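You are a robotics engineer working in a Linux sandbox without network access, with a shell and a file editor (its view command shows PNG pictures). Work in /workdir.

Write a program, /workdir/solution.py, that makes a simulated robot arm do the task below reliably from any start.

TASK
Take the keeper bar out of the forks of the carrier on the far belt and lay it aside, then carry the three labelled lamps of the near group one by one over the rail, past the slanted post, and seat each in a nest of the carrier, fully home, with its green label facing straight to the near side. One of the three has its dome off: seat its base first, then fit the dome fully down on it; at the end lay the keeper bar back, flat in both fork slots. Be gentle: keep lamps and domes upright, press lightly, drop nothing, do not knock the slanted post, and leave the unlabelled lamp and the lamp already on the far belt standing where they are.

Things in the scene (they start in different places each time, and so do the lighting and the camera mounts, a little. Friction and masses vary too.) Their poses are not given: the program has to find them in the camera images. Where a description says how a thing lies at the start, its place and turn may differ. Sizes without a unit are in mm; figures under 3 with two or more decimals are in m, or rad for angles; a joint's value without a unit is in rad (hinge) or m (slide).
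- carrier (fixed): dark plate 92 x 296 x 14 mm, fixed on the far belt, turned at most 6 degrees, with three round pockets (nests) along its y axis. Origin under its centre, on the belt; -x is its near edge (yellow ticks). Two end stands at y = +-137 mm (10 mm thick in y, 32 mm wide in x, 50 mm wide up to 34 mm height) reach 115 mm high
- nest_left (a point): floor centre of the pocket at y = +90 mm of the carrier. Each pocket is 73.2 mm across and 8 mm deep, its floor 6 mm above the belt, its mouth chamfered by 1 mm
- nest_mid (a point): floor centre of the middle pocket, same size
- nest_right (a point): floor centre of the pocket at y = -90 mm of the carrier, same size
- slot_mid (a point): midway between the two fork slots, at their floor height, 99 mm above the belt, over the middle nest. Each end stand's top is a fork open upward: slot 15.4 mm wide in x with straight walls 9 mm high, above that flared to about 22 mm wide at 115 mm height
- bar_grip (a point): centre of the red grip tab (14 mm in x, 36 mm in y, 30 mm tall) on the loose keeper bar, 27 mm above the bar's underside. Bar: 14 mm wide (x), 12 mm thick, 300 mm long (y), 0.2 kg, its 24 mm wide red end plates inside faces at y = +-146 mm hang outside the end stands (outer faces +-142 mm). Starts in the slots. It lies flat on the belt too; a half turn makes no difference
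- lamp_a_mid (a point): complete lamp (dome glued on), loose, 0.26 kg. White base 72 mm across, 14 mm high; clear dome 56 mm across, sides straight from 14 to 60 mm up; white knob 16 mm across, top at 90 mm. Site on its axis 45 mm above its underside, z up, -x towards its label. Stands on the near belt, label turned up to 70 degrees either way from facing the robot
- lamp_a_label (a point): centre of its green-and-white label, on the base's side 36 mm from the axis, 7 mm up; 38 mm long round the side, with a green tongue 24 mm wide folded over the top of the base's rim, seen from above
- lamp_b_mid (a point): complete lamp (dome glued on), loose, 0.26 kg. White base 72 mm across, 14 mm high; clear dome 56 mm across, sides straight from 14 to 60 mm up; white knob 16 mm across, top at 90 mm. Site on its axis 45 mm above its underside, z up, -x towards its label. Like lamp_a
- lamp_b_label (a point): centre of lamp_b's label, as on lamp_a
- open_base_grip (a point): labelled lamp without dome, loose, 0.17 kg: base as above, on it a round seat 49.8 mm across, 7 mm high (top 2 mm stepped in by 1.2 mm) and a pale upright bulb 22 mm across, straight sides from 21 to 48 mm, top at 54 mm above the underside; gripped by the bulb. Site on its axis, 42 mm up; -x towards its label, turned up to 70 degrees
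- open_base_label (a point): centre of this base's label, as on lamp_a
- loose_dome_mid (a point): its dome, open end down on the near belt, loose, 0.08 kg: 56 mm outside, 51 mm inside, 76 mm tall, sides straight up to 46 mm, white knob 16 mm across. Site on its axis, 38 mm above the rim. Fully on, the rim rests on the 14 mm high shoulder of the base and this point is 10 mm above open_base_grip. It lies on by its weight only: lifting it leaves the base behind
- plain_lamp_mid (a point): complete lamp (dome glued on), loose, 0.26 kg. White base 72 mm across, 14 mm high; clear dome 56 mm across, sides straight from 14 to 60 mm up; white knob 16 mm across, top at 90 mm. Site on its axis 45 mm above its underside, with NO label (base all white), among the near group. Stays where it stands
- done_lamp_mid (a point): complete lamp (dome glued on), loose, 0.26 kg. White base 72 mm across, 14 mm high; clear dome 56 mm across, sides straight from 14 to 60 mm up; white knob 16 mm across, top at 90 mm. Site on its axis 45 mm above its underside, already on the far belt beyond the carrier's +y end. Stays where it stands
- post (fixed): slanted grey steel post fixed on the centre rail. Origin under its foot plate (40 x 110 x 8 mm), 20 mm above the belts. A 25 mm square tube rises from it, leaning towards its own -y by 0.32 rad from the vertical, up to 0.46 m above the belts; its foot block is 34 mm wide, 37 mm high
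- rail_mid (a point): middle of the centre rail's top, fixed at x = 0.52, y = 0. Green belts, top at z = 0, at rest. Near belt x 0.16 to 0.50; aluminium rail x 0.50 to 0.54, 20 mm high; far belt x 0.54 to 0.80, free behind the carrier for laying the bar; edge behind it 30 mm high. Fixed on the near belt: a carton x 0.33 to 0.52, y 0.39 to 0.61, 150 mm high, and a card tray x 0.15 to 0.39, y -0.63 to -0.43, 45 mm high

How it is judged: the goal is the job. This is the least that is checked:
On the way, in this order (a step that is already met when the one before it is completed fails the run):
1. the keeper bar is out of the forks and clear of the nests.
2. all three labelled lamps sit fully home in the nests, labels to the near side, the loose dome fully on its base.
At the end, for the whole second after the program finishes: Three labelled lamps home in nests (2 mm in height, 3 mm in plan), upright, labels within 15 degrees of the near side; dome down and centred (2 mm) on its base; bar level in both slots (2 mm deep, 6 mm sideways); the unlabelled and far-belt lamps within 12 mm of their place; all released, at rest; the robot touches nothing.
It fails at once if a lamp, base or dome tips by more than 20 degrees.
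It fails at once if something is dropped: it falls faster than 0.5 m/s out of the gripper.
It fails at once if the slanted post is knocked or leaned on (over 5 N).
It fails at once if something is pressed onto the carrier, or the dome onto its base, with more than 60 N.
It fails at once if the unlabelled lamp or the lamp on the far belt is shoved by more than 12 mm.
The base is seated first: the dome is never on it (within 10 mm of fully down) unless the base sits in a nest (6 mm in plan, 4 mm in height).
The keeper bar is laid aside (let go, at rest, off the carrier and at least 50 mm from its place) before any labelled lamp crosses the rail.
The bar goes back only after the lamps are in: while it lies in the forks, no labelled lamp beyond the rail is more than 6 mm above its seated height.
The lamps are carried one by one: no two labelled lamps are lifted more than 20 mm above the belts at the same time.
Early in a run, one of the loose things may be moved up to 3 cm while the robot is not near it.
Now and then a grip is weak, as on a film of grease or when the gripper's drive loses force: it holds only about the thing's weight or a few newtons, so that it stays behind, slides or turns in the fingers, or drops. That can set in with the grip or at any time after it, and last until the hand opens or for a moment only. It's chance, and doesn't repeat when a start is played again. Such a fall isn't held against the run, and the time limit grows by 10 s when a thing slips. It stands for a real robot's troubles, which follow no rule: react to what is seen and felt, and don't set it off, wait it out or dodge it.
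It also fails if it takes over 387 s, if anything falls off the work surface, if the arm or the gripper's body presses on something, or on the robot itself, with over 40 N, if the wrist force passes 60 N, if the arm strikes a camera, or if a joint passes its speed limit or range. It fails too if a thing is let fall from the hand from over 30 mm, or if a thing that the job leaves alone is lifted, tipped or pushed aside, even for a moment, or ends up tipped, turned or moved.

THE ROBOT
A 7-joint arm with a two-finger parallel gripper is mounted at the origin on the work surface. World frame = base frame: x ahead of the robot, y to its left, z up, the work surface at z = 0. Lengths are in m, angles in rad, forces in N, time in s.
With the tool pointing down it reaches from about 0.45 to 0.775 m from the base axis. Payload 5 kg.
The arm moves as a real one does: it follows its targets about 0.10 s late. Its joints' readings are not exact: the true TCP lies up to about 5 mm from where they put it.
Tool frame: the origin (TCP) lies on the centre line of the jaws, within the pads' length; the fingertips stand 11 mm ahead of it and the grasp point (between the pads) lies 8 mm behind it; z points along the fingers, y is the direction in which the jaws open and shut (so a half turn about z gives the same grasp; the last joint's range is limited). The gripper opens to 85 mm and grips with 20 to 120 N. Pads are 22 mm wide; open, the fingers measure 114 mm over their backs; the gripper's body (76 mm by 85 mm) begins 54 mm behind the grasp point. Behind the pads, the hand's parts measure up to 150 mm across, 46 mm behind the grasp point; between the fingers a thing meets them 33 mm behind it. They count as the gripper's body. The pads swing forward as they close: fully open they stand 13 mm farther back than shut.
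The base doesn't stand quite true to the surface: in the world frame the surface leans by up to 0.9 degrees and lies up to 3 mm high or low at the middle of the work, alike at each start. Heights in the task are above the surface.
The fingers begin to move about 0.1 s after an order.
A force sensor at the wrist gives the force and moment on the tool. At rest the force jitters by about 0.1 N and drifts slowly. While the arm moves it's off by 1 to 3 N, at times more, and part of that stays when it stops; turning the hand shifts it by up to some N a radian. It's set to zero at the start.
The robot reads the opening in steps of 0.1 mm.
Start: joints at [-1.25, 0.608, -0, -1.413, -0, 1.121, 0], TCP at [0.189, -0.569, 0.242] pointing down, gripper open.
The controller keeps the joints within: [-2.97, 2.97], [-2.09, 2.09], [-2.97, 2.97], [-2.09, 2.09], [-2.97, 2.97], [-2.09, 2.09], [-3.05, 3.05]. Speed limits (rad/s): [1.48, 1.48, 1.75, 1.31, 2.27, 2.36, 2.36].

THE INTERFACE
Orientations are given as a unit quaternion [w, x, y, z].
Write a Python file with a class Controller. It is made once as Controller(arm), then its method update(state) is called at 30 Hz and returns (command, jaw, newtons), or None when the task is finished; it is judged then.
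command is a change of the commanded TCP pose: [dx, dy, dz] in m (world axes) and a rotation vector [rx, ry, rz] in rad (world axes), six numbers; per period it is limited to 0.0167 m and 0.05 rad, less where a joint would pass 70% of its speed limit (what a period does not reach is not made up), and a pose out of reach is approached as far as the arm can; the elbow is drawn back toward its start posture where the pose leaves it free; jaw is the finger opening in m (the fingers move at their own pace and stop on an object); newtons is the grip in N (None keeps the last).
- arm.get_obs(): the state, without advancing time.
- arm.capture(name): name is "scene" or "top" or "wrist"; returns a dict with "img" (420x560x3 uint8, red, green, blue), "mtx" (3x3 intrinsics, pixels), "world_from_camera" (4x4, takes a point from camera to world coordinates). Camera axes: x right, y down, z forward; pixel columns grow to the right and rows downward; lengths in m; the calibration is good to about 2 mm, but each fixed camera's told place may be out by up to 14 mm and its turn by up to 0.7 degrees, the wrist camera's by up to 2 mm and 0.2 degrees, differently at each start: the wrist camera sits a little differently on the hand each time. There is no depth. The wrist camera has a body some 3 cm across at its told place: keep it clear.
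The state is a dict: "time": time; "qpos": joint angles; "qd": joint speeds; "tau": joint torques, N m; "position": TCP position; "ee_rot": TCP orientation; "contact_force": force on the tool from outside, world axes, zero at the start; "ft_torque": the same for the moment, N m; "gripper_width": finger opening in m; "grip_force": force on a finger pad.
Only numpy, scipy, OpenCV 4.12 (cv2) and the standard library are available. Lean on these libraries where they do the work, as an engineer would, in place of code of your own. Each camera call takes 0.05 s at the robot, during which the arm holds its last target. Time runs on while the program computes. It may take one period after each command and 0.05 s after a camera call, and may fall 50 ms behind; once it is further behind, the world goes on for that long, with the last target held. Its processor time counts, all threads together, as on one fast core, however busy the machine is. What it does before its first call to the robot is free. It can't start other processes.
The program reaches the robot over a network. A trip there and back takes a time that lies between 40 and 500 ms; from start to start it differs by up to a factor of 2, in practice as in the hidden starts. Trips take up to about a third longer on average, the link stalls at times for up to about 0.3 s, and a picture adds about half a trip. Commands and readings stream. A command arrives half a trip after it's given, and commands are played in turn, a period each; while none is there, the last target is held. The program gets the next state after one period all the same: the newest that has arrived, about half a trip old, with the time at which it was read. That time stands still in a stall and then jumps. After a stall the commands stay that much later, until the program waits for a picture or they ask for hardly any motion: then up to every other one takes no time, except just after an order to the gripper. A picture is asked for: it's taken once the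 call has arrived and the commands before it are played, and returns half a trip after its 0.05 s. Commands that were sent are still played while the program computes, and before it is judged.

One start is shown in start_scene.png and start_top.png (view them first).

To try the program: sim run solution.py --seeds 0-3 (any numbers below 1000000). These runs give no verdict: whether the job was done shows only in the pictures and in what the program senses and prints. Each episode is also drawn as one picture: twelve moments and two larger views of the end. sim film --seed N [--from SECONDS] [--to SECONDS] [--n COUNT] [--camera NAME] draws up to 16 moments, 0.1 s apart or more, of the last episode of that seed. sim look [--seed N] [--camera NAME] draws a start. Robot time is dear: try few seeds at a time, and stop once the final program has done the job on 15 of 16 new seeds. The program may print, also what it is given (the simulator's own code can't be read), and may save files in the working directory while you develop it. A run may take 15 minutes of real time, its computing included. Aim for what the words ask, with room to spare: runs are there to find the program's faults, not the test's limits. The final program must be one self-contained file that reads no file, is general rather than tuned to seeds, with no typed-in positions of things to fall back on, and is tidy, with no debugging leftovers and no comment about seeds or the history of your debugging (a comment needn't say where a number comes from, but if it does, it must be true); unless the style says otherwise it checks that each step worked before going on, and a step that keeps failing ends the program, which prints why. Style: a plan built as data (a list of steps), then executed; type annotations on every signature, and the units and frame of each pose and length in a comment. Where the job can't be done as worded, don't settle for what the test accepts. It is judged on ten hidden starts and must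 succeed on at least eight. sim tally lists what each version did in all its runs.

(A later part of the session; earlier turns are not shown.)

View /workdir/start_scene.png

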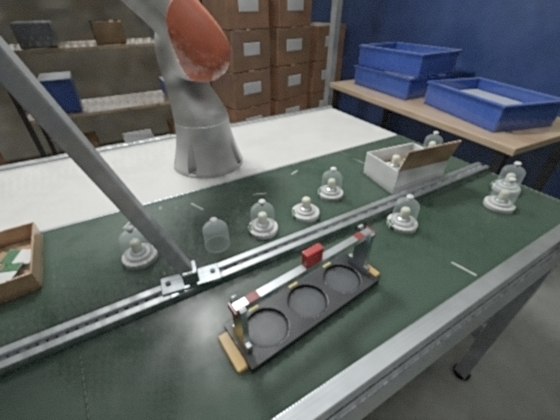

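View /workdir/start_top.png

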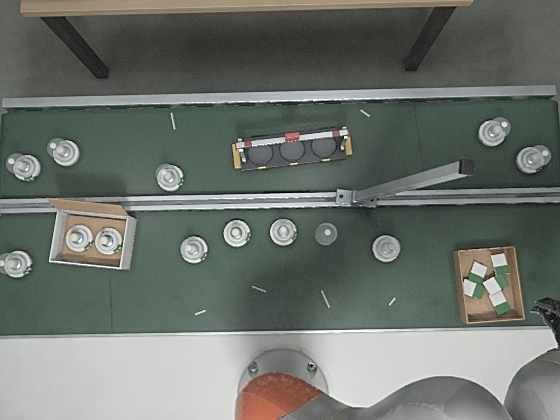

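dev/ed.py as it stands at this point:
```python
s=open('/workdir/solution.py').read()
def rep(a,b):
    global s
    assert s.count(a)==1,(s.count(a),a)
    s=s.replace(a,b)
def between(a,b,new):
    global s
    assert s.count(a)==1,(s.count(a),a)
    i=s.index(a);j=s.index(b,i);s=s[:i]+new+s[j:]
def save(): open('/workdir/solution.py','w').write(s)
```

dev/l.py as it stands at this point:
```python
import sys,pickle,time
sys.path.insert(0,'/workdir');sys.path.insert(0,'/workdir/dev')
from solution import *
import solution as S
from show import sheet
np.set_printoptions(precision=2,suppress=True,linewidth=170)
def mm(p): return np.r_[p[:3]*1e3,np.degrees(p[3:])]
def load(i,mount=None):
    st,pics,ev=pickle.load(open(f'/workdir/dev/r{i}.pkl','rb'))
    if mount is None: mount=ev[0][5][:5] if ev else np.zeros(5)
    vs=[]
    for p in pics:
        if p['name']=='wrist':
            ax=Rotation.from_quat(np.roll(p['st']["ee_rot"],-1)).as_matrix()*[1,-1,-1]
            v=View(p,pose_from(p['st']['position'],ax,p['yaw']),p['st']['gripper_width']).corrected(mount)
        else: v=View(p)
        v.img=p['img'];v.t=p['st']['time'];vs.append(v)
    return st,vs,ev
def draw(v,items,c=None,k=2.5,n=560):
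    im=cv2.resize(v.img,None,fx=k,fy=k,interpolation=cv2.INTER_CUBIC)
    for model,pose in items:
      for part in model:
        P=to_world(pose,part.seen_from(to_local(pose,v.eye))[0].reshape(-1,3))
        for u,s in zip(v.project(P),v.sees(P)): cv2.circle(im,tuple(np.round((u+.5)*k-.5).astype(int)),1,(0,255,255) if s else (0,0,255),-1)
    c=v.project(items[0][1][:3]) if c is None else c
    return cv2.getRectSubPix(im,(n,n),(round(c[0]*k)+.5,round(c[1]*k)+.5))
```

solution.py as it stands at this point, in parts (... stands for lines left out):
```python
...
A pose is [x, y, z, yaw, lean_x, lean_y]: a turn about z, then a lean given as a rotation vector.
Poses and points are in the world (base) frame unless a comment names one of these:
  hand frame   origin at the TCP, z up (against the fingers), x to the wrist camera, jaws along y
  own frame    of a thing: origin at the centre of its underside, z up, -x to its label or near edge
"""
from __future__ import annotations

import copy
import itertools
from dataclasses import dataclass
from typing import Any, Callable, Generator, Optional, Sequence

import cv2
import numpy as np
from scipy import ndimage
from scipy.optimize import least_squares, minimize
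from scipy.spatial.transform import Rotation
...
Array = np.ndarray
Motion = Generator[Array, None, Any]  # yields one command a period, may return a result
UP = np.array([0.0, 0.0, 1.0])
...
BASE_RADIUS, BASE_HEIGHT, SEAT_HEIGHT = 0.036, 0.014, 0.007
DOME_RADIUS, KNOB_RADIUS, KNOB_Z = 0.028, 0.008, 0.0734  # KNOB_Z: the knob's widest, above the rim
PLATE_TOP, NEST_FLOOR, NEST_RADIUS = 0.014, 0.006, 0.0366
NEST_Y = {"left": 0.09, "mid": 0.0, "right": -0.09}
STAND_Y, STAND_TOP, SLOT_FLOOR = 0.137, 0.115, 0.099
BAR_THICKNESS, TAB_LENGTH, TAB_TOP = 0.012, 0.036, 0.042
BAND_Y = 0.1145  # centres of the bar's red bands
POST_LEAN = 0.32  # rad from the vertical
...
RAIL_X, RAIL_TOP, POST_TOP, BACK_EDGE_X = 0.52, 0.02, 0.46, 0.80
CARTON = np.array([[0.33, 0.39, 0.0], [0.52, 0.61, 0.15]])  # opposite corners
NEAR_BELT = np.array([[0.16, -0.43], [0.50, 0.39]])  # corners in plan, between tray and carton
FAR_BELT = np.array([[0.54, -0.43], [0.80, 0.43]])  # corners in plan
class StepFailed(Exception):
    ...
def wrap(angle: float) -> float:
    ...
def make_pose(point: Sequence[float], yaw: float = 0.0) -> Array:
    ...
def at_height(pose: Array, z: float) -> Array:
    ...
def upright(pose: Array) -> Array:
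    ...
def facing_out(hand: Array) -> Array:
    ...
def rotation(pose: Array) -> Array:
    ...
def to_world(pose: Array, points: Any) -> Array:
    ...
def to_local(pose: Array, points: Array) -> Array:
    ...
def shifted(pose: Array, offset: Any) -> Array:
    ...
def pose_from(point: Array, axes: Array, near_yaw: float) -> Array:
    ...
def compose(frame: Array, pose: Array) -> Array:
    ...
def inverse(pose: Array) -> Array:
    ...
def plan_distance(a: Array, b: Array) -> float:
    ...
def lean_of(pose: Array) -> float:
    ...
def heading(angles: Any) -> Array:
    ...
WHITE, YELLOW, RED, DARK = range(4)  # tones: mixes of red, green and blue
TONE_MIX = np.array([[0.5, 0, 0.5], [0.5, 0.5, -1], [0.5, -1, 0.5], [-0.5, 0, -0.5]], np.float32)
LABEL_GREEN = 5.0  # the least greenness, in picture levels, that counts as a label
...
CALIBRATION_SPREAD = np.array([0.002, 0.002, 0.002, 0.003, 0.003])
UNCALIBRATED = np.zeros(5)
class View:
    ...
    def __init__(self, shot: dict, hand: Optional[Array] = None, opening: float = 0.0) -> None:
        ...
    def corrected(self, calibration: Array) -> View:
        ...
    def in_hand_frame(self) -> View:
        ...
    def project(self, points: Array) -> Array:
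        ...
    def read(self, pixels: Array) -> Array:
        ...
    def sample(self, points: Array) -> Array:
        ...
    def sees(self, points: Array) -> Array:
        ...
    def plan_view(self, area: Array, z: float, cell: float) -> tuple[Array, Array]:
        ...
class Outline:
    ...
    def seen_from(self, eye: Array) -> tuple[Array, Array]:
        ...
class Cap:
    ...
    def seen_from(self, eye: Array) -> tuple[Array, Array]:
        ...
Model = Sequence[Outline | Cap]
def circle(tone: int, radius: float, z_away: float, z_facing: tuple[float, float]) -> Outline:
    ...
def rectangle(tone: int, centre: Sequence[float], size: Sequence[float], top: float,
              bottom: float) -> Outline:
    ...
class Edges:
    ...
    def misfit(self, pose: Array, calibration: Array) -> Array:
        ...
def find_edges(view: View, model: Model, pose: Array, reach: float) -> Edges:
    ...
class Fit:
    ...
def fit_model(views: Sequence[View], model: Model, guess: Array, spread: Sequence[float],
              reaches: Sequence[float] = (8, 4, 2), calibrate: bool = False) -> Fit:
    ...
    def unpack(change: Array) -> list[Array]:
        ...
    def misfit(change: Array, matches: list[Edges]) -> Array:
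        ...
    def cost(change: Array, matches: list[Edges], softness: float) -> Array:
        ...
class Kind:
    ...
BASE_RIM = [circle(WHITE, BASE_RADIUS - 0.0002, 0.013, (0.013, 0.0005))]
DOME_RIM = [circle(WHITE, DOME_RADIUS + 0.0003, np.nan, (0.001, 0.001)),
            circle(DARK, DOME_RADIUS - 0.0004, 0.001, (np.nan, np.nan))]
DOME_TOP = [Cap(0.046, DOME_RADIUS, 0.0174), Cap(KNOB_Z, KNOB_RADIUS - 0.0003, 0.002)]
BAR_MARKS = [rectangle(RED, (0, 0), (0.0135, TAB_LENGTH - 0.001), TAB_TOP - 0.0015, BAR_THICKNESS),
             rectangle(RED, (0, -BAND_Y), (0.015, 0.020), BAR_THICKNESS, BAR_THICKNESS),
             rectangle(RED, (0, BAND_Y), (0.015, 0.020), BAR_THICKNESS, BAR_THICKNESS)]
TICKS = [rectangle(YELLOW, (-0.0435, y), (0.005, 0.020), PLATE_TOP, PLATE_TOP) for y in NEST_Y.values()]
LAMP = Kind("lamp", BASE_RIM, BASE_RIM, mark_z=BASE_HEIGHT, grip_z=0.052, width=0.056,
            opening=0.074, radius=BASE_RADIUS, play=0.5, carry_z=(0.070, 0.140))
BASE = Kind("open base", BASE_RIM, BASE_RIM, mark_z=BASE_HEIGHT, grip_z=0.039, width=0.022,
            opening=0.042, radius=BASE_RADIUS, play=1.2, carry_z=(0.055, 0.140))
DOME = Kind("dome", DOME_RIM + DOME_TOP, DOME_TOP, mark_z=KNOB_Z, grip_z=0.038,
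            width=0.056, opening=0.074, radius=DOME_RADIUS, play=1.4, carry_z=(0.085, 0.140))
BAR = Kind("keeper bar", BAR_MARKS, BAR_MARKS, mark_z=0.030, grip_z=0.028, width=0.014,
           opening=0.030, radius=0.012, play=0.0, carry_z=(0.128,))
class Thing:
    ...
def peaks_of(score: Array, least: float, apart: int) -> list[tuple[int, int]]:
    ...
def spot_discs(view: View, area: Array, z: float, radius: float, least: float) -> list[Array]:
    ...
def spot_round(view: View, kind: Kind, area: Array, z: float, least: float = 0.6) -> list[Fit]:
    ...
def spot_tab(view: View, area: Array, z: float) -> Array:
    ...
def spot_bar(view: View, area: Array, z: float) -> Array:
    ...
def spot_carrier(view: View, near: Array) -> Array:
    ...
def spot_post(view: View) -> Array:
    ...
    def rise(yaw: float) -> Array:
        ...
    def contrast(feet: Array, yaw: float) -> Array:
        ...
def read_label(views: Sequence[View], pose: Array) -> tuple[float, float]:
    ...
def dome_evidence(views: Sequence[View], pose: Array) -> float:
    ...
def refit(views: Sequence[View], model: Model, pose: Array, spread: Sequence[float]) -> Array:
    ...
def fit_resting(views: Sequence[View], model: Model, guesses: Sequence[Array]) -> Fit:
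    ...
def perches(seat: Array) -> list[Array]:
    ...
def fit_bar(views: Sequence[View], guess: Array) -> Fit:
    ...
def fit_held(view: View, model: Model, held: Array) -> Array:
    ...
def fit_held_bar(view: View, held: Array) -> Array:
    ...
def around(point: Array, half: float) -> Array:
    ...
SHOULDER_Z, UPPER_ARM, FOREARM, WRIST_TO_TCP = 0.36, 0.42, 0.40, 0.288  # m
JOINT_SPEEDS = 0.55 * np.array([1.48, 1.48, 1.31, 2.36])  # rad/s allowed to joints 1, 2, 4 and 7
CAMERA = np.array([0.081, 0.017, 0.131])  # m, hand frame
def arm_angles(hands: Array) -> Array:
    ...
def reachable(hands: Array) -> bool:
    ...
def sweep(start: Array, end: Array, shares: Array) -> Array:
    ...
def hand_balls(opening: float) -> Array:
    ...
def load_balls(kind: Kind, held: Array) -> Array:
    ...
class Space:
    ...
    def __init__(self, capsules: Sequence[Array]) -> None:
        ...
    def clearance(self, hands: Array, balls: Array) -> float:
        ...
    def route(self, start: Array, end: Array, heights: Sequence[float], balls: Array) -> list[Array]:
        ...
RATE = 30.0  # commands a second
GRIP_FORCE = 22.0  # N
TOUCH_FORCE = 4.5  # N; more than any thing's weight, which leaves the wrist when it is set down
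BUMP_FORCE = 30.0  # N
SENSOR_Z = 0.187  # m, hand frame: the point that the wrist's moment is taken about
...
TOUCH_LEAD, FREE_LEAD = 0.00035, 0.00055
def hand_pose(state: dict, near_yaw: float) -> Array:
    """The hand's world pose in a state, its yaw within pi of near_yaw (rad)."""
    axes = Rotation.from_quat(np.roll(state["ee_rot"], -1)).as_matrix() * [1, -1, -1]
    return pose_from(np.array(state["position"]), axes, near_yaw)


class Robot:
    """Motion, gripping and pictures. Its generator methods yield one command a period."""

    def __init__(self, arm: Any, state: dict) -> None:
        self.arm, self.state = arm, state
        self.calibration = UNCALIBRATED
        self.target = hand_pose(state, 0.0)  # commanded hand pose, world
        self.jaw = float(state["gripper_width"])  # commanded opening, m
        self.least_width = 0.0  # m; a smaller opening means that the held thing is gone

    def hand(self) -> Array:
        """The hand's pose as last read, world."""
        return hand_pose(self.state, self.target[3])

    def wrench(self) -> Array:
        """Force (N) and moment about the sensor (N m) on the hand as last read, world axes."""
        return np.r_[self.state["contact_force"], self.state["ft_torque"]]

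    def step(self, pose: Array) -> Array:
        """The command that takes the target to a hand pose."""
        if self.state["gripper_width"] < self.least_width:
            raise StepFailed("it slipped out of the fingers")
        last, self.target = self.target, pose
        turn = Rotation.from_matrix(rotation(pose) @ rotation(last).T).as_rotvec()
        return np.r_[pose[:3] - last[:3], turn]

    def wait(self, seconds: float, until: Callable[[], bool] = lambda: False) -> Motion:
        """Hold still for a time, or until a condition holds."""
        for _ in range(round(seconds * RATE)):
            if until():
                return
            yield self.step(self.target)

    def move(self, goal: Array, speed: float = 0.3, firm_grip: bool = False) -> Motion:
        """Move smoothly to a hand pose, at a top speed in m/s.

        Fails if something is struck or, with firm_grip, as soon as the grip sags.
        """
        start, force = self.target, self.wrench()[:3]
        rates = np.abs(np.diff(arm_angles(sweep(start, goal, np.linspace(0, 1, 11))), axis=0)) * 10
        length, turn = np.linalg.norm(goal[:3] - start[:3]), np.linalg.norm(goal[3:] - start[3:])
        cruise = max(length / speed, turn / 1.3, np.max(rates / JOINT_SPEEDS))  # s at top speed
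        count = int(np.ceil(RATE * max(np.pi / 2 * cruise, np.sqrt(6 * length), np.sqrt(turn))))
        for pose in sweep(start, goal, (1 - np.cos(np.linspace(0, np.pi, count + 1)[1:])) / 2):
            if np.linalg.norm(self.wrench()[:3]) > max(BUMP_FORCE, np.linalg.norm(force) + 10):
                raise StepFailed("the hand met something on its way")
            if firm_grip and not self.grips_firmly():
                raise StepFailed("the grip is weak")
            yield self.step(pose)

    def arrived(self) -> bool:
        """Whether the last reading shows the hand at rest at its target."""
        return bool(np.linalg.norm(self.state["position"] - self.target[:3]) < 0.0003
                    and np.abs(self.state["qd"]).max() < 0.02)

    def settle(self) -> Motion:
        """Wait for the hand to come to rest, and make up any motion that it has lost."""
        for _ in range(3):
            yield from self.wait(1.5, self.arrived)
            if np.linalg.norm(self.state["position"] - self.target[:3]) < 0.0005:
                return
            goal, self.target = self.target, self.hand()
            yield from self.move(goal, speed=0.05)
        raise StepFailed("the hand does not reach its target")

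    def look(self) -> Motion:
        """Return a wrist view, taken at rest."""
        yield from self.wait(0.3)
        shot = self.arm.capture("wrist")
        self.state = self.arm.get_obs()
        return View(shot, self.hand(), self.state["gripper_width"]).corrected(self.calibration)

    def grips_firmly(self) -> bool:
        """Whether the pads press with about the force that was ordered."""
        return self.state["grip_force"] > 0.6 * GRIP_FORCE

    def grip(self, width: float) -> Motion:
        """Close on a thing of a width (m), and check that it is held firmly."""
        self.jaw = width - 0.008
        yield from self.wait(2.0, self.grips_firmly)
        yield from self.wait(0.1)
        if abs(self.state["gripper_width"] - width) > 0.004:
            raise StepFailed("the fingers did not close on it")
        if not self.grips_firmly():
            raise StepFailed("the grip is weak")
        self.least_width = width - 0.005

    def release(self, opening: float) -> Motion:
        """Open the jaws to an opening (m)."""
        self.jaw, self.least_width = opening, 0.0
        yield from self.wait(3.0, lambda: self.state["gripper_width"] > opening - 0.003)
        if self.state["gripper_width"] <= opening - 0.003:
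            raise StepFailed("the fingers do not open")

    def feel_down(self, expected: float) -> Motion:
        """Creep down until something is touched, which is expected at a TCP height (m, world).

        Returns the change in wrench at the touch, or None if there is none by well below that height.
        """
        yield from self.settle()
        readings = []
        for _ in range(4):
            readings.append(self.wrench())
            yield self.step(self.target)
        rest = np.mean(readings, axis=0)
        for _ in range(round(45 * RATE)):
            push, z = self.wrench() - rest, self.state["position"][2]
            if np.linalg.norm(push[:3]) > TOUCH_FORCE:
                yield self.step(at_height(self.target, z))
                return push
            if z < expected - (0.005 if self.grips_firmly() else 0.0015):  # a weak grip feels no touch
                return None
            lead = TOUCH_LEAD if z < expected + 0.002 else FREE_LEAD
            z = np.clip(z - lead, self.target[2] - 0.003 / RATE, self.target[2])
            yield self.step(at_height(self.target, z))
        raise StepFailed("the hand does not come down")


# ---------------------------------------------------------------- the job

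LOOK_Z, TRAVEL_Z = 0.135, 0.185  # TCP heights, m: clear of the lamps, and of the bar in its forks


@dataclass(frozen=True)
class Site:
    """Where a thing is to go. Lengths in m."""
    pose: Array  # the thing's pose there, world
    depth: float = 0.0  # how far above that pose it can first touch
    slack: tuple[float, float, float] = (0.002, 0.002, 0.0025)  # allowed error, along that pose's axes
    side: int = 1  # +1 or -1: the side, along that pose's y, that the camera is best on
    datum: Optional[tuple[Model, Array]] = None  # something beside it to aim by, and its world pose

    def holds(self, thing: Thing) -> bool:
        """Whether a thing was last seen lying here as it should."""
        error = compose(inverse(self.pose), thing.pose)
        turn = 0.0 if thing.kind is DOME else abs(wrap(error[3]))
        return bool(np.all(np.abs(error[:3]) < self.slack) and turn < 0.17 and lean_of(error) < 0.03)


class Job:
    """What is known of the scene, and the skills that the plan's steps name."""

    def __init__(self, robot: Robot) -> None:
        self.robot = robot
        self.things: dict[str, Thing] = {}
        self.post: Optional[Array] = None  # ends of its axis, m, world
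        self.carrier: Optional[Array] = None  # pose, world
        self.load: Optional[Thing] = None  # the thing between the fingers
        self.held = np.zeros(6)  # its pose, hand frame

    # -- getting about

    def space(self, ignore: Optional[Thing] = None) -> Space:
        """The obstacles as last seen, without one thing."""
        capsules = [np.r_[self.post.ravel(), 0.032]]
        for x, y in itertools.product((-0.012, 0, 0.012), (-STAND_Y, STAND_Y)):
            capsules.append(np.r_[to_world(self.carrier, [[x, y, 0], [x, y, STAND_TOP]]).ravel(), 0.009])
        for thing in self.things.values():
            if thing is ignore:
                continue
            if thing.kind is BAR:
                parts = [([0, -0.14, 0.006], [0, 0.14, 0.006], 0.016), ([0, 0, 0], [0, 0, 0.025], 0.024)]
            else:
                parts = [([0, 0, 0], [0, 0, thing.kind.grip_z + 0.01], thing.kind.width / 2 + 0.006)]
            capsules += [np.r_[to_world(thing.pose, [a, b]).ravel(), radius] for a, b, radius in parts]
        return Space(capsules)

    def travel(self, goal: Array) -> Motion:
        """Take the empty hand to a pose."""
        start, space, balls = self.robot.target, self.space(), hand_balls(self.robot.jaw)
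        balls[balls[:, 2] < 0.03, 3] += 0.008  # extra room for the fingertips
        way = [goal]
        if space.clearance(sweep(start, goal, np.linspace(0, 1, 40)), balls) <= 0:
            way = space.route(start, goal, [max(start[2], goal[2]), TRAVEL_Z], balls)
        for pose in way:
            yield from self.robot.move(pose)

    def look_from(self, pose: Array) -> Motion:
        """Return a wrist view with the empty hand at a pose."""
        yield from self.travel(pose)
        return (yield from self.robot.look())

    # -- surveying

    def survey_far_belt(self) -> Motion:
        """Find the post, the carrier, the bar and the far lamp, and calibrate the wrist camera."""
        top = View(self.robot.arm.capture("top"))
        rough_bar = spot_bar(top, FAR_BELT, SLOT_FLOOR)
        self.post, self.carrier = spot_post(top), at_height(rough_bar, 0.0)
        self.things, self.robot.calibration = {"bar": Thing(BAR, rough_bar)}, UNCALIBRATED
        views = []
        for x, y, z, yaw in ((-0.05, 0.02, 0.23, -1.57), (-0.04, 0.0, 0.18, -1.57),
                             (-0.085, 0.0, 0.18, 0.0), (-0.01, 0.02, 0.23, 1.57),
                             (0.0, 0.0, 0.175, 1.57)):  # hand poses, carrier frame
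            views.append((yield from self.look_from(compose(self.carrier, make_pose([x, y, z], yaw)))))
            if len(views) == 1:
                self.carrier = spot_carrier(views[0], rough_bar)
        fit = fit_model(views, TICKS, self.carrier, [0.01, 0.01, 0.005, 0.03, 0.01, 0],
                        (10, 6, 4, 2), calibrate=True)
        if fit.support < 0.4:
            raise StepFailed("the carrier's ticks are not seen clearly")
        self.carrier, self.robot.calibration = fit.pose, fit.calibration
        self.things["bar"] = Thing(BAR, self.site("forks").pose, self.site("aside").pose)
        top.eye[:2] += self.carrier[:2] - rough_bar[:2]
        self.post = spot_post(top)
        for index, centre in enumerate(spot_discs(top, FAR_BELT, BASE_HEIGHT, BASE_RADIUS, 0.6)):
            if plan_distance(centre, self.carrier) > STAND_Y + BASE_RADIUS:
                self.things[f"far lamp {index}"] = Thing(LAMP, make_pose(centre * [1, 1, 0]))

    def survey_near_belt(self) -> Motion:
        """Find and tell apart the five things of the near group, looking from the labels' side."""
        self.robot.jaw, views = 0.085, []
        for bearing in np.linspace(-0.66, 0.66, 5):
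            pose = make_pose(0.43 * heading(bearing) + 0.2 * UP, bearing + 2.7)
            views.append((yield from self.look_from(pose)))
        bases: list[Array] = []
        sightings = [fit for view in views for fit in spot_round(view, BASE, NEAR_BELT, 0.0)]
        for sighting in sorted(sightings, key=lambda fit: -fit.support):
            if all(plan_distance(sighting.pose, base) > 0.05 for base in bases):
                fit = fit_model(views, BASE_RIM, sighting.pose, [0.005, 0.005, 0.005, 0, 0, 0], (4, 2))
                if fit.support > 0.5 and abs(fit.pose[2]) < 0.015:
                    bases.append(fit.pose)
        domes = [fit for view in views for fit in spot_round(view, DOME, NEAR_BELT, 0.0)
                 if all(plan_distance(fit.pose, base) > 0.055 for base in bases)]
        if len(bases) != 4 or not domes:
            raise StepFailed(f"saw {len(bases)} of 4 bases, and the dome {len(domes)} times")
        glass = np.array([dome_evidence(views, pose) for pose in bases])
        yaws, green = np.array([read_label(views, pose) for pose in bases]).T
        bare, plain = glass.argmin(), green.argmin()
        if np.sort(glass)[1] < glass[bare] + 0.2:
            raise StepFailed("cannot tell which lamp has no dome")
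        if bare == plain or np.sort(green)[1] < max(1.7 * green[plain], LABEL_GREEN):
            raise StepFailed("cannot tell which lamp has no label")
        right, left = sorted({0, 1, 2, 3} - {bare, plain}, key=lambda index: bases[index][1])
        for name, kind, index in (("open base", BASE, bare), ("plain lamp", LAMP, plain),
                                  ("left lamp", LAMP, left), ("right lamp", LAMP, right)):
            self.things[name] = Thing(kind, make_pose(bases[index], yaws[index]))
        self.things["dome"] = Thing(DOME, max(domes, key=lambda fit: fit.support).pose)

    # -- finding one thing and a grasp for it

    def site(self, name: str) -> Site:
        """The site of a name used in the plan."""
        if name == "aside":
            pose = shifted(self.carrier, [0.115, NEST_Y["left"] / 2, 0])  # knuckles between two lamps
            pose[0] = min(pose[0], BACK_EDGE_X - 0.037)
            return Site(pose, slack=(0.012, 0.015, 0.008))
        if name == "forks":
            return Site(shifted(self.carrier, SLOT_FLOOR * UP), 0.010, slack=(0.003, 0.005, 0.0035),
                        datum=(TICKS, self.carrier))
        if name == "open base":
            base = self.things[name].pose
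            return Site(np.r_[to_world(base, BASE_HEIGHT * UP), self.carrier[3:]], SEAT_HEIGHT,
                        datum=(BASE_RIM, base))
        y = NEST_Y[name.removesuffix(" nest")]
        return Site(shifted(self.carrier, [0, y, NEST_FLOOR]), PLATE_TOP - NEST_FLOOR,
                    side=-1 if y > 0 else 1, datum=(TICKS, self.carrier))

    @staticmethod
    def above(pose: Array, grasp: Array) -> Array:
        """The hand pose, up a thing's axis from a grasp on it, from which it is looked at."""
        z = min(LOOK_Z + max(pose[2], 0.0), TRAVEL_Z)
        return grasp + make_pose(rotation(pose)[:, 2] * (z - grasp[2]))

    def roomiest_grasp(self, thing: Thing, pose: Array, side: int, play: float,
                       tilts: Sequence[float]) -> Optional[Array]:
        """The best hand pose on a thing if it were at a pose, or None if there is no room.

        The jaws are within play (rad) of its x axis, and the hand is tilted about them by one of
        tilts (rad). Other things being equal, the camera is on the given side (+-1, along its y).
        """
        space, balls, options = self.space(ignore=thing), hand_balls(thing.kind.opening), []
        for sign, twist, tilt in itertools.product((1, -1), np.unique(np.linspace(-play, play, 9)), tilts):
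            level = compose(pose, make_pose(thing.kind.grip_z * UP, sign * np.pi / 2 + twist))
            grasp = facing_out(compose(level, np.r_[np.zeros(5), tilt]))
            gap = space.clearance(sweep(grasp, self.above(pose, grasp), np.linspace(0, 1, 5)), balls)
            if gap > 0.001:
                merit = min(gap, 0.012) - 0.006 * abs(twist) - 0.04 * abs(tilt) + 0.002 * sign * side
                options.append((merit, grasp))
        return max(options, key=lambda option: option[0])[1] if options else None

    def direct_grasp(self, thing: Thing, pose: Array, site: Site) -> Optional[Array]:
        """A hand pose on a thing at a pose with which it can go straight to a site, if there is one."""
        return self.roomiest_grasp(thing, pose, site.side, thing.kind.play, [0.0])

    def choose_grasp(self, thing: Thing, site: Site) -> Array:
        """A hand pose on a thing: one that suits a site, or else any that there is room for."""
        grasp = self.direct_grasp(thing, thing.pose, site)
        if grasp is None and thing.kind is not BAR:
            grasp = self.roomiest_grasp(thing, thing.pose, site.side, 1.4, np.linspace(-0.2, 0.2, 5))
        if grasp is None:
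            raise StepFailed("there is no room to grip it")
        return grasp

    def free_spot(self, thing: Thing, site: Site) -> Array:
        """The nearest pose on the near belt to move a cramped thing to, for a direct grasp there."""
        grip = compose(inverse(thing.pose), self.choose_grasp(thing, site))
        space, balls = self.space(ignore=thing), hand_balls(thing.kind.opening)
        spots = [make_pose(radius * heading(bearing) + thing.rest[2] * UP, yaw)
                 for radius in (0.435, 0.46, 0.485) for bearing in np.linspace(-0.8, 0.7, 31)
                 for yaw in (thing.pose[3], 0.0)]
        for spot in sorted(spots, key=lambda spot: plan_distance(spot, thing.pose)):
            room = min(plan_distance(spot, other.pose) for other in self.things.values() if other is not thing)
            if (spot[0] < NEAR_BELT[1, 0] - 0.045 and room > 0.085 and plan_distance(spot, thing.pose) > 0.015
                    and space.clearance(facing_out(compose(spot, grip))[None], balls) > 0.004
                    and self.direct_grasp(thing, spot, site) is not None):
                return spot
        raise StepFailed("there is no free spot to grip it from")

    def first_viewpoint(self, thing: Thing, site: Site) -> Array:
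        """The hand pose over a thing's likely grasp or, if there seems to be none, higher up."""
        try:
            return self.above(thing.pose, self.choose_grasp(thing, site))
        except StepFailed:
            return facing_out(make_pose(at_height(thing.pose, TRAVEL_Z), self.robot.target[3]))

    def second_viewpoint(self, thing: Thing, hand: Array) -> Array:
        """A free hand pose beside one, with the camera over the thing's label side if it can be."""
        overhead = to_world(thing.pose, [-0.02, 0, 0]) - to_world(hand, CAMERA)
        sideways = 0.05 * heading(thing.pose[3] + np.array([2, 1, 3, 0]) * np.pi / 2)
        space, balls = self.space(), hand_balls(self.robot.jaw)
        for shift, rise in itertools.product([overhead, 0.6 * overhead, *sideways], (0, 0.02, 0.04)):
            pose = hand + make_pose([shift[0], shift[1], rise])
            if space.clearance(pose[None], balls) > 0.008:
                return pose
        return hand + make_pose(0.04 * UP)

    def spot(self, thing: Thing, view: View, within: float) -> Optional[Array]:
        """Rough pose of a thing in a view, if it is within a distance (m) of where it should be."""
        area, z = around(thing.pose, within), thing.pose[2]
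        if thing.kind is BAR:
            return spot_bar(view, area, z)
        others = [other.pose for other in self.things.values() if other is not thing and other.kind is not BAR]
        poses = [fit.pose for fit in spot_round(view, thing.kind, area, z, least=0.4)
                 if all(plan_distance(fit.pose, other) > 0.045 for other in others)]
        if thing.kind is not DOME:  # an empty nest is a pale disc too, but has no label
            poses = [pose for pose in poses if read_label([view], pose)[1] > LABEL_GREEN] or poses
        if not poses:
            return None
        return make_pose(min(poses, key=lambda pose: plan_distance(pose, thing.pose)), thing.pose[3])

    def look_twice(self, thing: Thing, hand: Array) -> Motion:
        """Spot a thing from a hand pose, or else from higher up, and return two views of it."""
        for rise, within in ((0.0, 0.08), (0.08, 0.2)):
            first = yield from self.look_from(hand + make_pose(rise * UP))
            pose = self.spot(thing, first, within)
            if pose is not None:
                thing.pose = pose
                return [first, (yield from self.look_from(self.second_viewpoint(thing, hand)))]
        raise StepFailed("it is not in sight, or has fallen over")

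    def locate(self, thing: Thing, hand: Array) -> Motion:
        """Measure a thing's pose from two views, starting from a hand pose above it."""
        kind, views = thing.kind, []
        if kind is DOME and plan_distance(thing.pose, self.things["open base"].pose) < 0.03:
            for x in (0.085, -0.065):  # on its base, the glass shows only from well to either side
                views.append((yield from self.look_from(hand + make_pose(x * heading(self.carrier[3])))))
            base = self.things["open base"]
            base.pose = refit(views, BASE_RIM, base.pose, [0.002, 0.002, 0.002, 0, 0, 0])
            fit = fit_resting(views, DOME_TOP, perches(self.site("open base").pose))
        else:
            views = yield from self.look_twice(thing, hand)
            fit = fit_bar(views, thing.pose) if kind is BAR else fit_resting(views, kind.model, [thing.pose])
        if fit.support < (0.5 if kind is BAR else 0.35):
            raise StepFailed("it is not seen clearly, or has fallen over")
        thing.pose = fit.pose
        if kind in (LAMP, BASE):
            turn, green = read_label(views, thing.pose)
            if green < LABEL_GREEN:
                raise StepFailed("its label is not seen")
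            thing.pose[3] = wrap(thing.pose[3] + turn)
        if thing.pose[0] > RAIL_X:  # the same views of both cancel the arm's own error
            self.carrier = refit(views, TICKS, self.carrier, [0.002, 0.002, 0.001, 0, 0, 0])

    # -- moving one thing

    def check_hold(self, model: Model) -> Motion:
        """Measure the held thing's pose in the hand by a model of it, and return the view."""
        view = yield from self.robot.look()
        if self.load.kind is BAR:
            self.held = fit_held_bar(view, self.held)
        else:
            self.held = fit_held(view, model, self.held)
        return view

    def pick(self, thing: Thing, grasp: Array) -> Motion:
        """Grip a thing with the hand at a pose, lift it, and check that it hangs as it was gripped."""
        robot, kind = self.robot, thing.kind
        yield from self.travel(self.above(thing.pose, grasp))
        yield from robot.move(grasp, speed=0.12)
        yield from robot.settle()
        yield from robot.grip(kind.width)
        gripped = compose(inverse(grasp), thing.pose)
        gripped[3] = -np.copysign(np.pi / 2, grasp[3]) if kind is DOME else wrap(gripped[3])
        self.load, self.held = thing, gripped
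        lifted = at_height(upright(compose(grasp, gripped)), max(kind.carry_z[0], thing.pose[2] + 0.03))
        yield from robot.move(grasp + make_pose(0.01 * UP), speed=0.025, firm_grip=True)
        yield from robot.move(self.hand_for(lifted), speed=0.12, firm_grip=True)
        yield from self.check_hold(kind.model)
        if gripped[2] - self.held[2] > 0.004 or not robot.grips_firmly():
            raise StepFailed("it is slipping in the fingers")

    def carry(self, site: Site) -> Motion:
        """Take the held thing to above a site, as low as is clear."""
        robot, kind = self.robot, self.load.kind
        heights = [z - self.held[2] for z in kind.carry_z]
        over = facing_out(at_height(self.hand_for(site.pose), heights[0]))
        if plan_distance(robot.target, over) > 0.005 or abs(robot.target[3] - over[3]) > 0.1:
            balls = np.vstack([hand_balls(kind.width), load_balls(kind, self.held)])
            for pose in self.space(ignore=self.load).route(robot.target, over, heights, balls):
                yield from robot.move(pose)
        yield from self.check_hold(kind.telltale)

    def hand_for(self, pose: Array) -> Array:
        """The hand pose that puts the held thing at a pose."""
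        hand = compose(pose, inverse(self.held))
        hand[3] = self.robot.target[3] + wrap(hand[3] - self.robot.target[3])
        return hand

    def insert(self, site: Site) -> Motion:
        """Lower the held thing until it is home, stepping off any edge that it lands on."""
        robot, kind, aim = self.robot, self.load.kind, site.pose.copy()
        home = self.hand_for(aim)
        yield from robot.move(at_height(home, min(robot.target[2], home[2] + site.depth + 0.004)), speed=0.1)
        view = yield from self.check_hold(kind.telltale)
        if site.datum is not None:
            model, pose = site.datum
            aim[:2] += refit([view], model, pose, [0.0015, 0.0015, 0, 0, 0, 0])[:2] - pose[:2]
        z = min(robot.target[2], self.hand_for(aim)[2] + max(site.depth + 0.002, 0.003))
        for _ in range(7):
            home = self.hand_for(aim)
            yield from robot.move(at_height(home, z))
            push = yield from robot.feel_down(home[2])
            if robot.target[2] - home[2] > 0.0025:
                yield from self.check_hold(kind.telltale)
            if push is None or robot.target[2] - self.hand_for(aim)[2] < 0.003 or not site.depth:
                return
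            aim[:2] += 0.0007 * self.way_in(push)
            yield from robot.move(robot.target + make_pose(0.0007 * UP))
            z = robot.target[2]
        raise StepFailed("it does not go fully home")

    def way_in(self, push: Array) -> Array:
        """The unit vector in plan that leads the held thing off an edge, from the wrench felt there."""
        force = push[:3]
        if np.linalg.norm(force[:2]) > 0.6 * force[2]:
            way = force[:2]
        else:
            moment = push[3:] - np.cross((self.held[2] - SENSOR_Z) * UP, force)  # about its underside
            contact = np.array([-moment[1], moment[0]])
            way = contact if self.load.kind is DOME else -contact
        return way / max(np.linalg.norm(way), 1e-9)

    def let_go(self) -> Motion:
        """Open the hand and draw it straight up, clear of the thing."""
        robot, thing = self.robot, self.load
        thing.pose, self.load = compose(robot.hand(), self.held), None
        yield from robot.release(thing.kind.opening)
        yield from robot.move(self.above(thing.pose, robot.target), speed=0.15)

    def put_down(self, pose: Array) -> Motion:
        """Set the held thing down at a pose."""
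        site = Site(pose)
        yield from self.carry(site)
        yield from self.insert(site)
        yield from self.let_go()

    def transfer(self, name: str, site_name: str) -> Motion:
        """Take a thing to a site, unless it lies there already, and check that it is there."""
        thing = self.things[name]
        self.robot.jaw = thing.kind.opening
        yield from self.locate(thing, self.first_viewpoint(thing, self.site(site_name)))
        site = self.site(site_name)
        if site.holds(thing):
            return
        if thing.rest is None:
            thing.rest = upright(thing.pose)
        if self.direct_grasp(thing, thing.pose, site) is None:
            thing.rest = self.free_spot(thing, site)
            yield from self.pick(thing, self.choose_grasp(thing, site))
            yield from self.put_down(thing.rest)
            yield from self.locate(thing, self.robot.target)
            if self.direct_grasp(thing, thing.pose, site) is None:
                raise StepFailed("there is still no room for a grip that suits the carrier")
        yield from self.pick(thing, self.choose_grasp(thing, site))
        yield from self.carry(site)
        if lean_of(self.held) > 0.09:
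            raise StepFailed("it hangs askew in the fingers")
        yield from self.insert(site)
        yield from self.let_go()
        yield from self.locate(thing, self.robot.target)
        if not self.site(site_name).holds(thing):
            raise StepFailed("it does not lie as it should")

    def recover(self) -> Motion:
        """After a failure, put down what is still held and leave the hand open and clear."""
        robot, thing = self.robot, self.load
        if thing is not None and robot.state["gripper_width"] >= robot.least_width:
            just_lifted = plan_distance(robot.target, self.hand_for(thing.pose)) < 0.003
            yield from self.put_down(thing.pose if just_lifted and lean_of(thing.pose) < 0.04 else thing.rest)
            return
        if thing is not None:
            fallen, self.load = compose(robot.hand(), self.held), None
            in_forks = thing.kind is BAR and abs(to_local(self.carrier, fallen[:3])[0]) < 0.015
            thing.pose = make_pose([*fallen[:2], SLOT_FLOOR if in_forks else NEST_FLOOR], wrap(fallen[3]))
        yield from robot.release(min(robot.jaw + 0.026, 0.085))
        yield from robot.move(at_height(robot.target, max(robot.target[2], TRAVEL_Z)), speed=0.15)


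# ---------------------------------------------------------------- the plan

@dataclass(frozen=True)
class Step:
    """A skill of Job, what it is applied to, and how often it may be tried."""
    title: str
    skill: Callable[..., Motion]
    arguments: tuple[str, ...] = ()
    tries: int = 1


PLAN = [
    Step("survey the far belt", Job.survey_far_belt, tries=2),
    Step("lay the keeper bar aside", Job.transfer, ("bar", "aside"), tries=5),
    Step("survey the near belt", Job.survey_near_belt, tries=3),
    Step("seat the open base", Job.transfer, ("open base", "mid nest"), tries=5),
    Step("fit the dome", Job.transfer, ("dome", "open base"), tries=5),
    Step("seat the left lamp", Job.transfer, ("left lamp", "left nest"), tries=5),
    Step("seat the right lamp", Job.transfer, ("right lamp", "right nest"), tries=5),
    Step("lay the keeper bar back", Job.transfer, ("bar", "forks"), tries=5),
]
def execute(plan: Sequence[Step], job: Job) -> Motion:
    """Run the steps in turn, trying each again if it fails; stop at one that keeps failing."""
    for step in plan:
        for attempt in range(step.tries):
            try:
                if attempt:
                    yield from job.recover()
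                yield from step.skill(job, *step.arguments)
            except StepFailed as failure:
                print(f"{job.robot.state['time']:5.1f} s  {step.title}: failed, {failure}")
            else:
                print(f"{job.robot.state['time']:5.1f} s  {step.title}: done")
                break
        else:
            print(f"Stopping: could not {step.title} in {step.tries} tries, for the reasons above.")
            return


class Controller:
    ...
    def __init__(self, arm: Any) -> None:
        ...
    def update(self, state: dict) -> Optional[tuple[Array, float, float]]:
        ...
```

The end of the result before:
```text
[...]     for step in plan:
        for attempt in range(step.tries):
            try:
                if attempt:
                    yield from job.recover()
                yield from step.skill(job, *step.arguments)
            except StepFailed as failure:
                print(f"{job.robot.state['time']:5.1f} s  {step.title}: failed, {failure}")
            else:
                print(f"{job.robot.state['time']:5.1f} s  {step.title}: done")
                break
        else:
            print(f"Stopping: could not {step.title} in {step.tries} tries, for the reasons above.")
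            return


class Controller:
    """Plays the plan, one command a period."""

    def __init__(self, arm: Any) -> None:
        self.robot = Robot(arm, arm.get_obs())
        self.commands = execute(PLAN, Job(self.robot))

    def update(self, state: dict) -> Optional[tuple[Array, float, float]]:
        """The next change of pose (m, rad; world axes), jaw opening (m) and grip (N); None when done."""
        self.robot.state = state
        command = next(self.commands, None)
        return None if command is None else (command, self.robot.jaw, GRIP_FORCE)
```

```bash
cd /workdir/dev; python3 - <<'E'
from ed import *
rep("[max(start[2], goal[2]), TRAVEL_Z], balls)","[max(start[2], goal[2]), TRAVEL_Z, min(start[2], goal[2])], balls)")
rep('''for the reasons above.")
''','''for the reasons above.")
            with contextlib.suppress(StepFailed):
                yield from job.recover()
''')
rep("import copy\n","import contextlib\nimport copy\n")
rep('''            room = min(plan_distance(spot, other.pose) for other in self.things.values() if other is not thing)
''','''            room = min(plan_distance(spot, other.pose) for other in self.others(thing))
''')
rep("for other in self.things.values() if other is not thing and other.kind is not BAR]","for other in self.others(thing) if other.kind is not BAR]")
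rep('''        for thing in self.things.values():
            if thing is ignore:
                continue
''','''        for thing in self.others(ignore):
''')
rep("    def space(self",'''    def others(self, thing: Optional[Thing]) -> list[Thing]:
        """The known things but one."""
        return [other for other in self.things.values() if other is not thing]

    def space(self''')
save()
E
cat > mc.py <<'E'
from l import *
import io,contextlib,collections,multiprocessing as mp
class R(Robot):
    def __init__(s): s.target=make_pose([.189,-.569,.242],-1.25);s.jaw=.085;s.least_width=0;s.state=dict(time=0,gripper_width=.085,grip_force=22);s.worst=1
    def hand(s): return s.target
    def move(s,g,speed=.3,firm_grip=False):
        w=sweep(s.target,g,np.linspace(0,1,12));j=s.job
        gap=Space([np.r_[j.post.ravel(),.018]]).clearance(w,hand_balls(s.jaw))
        if gap<0: print('HIT',gap,mm(s.target),mm(g))
        s.target=g;return;yield
    def settle(s): return;yield
    def grip(s,w): s.jaw=w;return;yield
    def release(s,o): s.jaw=o;return;yield
    def feel_down(s,z): s.target=at_height(s.target,z);return np.ones(6);yield
    def look(s): return;yield
class J(Job):
    def check_hold(s,m): return;yield
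    def locate(s,t,h):
        if t.kind is DOME and t.pose[0]>.55:
            for x in (.085,-.065): yield from s.look_from(h+make_pose(x*heading(s.carrier[3])))
        else:
            yield from s.look_from(h);yield from s.look_from(s.second_viewpoint(t,h))
        t.pose[3]=wrap(t.pose[3])
    def free_spot(s,*a): print('STAGE');return super().free_spot(*a)
S.refit=lambda v,m,p,sp:p
def one(seed):
    g=np.random.default_rng(seed);U=g.uniform
    while 1:
        P=U(.425,.51,(5,1))*heading(U(-.84,.84,5))
        ok=lambda P,d:min(plan_distance(a,b) for a,b in itertools.combinations(P,2))>d and P[:,0].max()<.46 and P[:,1].max()<.352
        if not ok(P,.092): continue
        P[g.integers(5)]+=U(.015,.03)*heading(U(0,6.3))
        if ok(P,.078): break
    r=R();j=J(r);r.job=j;j.carrier=make_pose([U(.62,.675),U(-.045,.045),0],U(-.105,.105));f=np.array([.52,U(-.23,-.165),.02]);j.post=np.array([f,f+.44*(np.tan(.32)*heading(U(-.22,.03)-np.pi/2)+UP)])
    j.things={'bar':Thing(BAR,j.site('forks').pose,j.site('aside').pose),'far':Thing(LAMP,make_pose([U(.58,.64),U(.27,.34),0]))}
    def far(j):
        for x,y,z,yaw in ((-0.05, 0.02, 0.23, -1.57), (-0.04, 0.0, 0.18, -1.57),(-0.085, 0.0, 0.18, 0.0), (-0.01, 0.02, 0.23, 1.57),(0.0, 0.0, 0.175, 1.57)): yield from j.look_from(compose(j.carrier,make_pose([x,y,z],yaw)))
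    def near(j):
        r.jaw=.085
        for b in np.linspace(-.66,.66,5): yield from j.look_from(make_pose(.43*heading(b)+.2*UP,b+2.7))
        for n,k,p in zip(('open base','plain lamp','dome','right lamp','left lamp'),(BASE,LAMP,DOME,LAMP,LAMP),list(P[:3])+sorted(P[3:],key=lambda p:p[1])): j.things[n]=Thing(k,make_pose(p,0 if k is DOME else U(-1.25,1.25)))
    o=io.StringIO();t=time.process_time()
    with contextlib.redirect_stdout(o): list(execute([Step('far',far),PLAN[1],Step('near',near)]+[Step(s.title,s.skill,s.arguments,1) for s in PLAN[3:]],j))
    o=o.getvalue();bad=[l for l in o.split('\n') if 'failed' in l or 'HIT' in l]
    return seed,bad,'STAGE' in o,time.process_time()-t,{n:mm(t.pose)[[0,1,3]].round().tolist() for n,t in j.things.items() if t.pose[0]<.5},(j.post[:,:2]*1e3).round().tolist()
if __name__=='__main__':
    with mp.Pool(4) as p: res=p.map(one,range(int(sys.argv[1])))
    for r in res:
        if r[1]: print(r[0],r[1][0],r[4],r[5])
    print(sum(bool(r[1]) for r in res),'bad; staged',sum(r[2] for r in res),'max cpu',max(r[3] for r in res))
E
cd ..; OMP_NUM_THREADS=1 OPENBLAS_NUM_THREADS=1 python3 dev/mc.py 400
```

```text
43 HIT -1.0 [ 403.69 -220.54  120.96  110.05  -10.76   -3.93] [ 403.69 -220.54   56.    110.05  -10.76   -3.93] {'plain lamp': [358.0, 319.0, 68.0]} [[520.0, -195.0], [513.0, -341.0]]
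69 HIT -1.0 [ 392.16 -240.44  120.96 -170.36    1.92  -11.3 ] [ 392.16 -240.44   56.   -170.36    1.92  -11.3 ] {'plain lamp': [401.0, 158.0, -25.0]} [[520.0, -165.0], [505.0, -310.0]]
75   0.0 s  seat the left lamp: failed, there is no clear way for the hand {'plain lamp': [334.0, 333.0, 39.0], 'right lamp': [376.0, -273.0, 56.0], 'left lamp': [454.0, -210.0, 31.0]} [[520.0, -175.0], [492.0, -318.0]]
95   0.0 s  seat the right lamp: failed, there is no clear way for the hand {'plain lamp': [399.0, 287.0, 54.0], 'right lamp': [447.0, -255.0, -37.0]} [[520.0, -172.0], [498.0, -317.0]]
101   0.0 s  fit the dome: failed, there is no room to grip it {'plain lamp': [332.0, -335.0, 24.0], 'dome': [453.0, -239.0, 0.0], 'right lamp': [428.0, -140.0, 7.0], 'left lamp': [423.0, 206.0, -58.0]} [[520.0, -213.0], [501.0, -358.0]]
157   0.0 s  seat the open base: failed, there is no clear way for the hand {'open base': [404.0, -289.0, -300.0], 'plain lamp': [309.0, -339.0, 61.0], 'dome': [416.0, -19.0, 0.0], 'right lamp': [442.0, 198.0, 32.0], 'left lamp': [324.0, 343.0, 69.0]} [[520.0, -169.0], [496.0, -313.0]]
163   0.0 s  seat the right lamp: failed, there is no clear way for the hand {'plain lamp': [407.0, 168.0, 69.0], 'right lamp': [446.0, -247.0, -7.0]} [[520.0, -170.0], [494.0, -313.0]]
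172   0.0 s  fit the dome: failed, there is no clear way for the hand {'plain lamp': [445.0, 152.0, -8.0], 'dome': [459.0, -176.0, 0.0], 'right lamp': [387.0, -247.0, 24.0], 'left lamp': [402.0, 256.0, -29.0]} [[520.0, -167.0], [501.0, -311.0]]
181   0.0 s  fit the dome: failed, there is no clear way for the hand {'plain lamp': [448.0, -137.0, 55.0], 'dome': [433.0, -238.0, 0.0], 'right lamp': [366.0, -304.0, -21.0], 'left lamp': [307.0, 335.0, -40.0]} [[520.0, -204.0], [492.0, -347.0]]
191   0.0 s  fit the dome: failed, there is no free spot to grip it from {'plain lamp': [442.0, 190.0, -31.0], 'dome': [439.0, -209.0, 0.0], 'right lamp': [330.0, -366.0, -35.0], 'left lamp': [355.0, 300.0, 71.0]} [[520.0, -187.0], [497.0, -331.0]]
198   0.0 s  fit the dome: failed, there is no clear way for the hand {'plain lamp': [384.0, -292.0, -30.0], 'dome': [453.0, -206.0, 0.0], 'right lamp': [302.0, -336.0, 14.0], 'left lamp': [431.0, 50.0, -18.0]} [[520.0, -190.0], [521.0, -336.0]]
235   0.0 s  fit the dome: failed, there is no free spot to grip it from {'plain lamp': [313.0, -297.0, 47.0], 'dome': [439.0, -268.0, 0.0], 'right lamp': [433.0, 150.0, -25.0], 'left lamp': [364.0, 310.0, 51.0]} [[520.0, -208.0], [500.0, -353.0]]
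271 HIT -1.0 [450.83  91.39 120.96 150.16  -5.7   -9.94] [450.83  91.39  56.   150.16  -5.7   -9.94] {'plain lamp': [354.0, -362.0, -18.0]} [[520.0, -168.0], [511.0, -313.0]]
284   0.0 s  fit the dome: failed, there is no clear way for the hand {'plain lamp': [327.0, -351.0, -64.0], 'dome': [439.0, -253.0, 0.0], 'right lamp': [456.0, 164.0, 57.0], 'left lamp': [377.0, 325.0, -46.0]} [[520.0, -195.0], [490.0, -337.0]]
358   0.0 s  fit the dome: failed, there is no clear way for the hand {'plain lamp': [400.0, 197.0, 35.0], 'dome': [455.0, -224.0, 0.0], 'right lamp': [459.0, -80.0, -63.0], 'left lamp': [420.0, 80.0, 26.0]} [[520.0, -215.0], [493.0, -358.0]]
385 HIT -0.003991821709868393 [ 436.72 -210.96  122.81  -90.      5.73   -0.  ] [ 436.72 -210.96   42.    -90.      5.73   -0.  ] {'plain lamp': [373.0, 257.0, 56.0]} [[520.0, -211.0], [516.0, -357.0]]
390   0.0 s  seat the right lamp: failed, there is no clear way for the hand {'plain lamp': [369.0, -239.0, -34.0], 'right lamp': [460.0, -200.0, -9.0]} [[520.0, -169.0], [499.0, -313.0]]
394   0.0 s  fit the dome: failed, there is no clear way for the hand {'plain lamp': [318.0, -334.0, -64.0], 'dome': [437.0, -249.0, 0.0], 'right lamp': [449.0, 83.0, -41.0], 'left lamp': [428.0, 258.0, 6.0]} [[520.0, -172.0], [505.0, -317.0]]
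18 bad; staged 128 max cpu 1.6688834449999987
```

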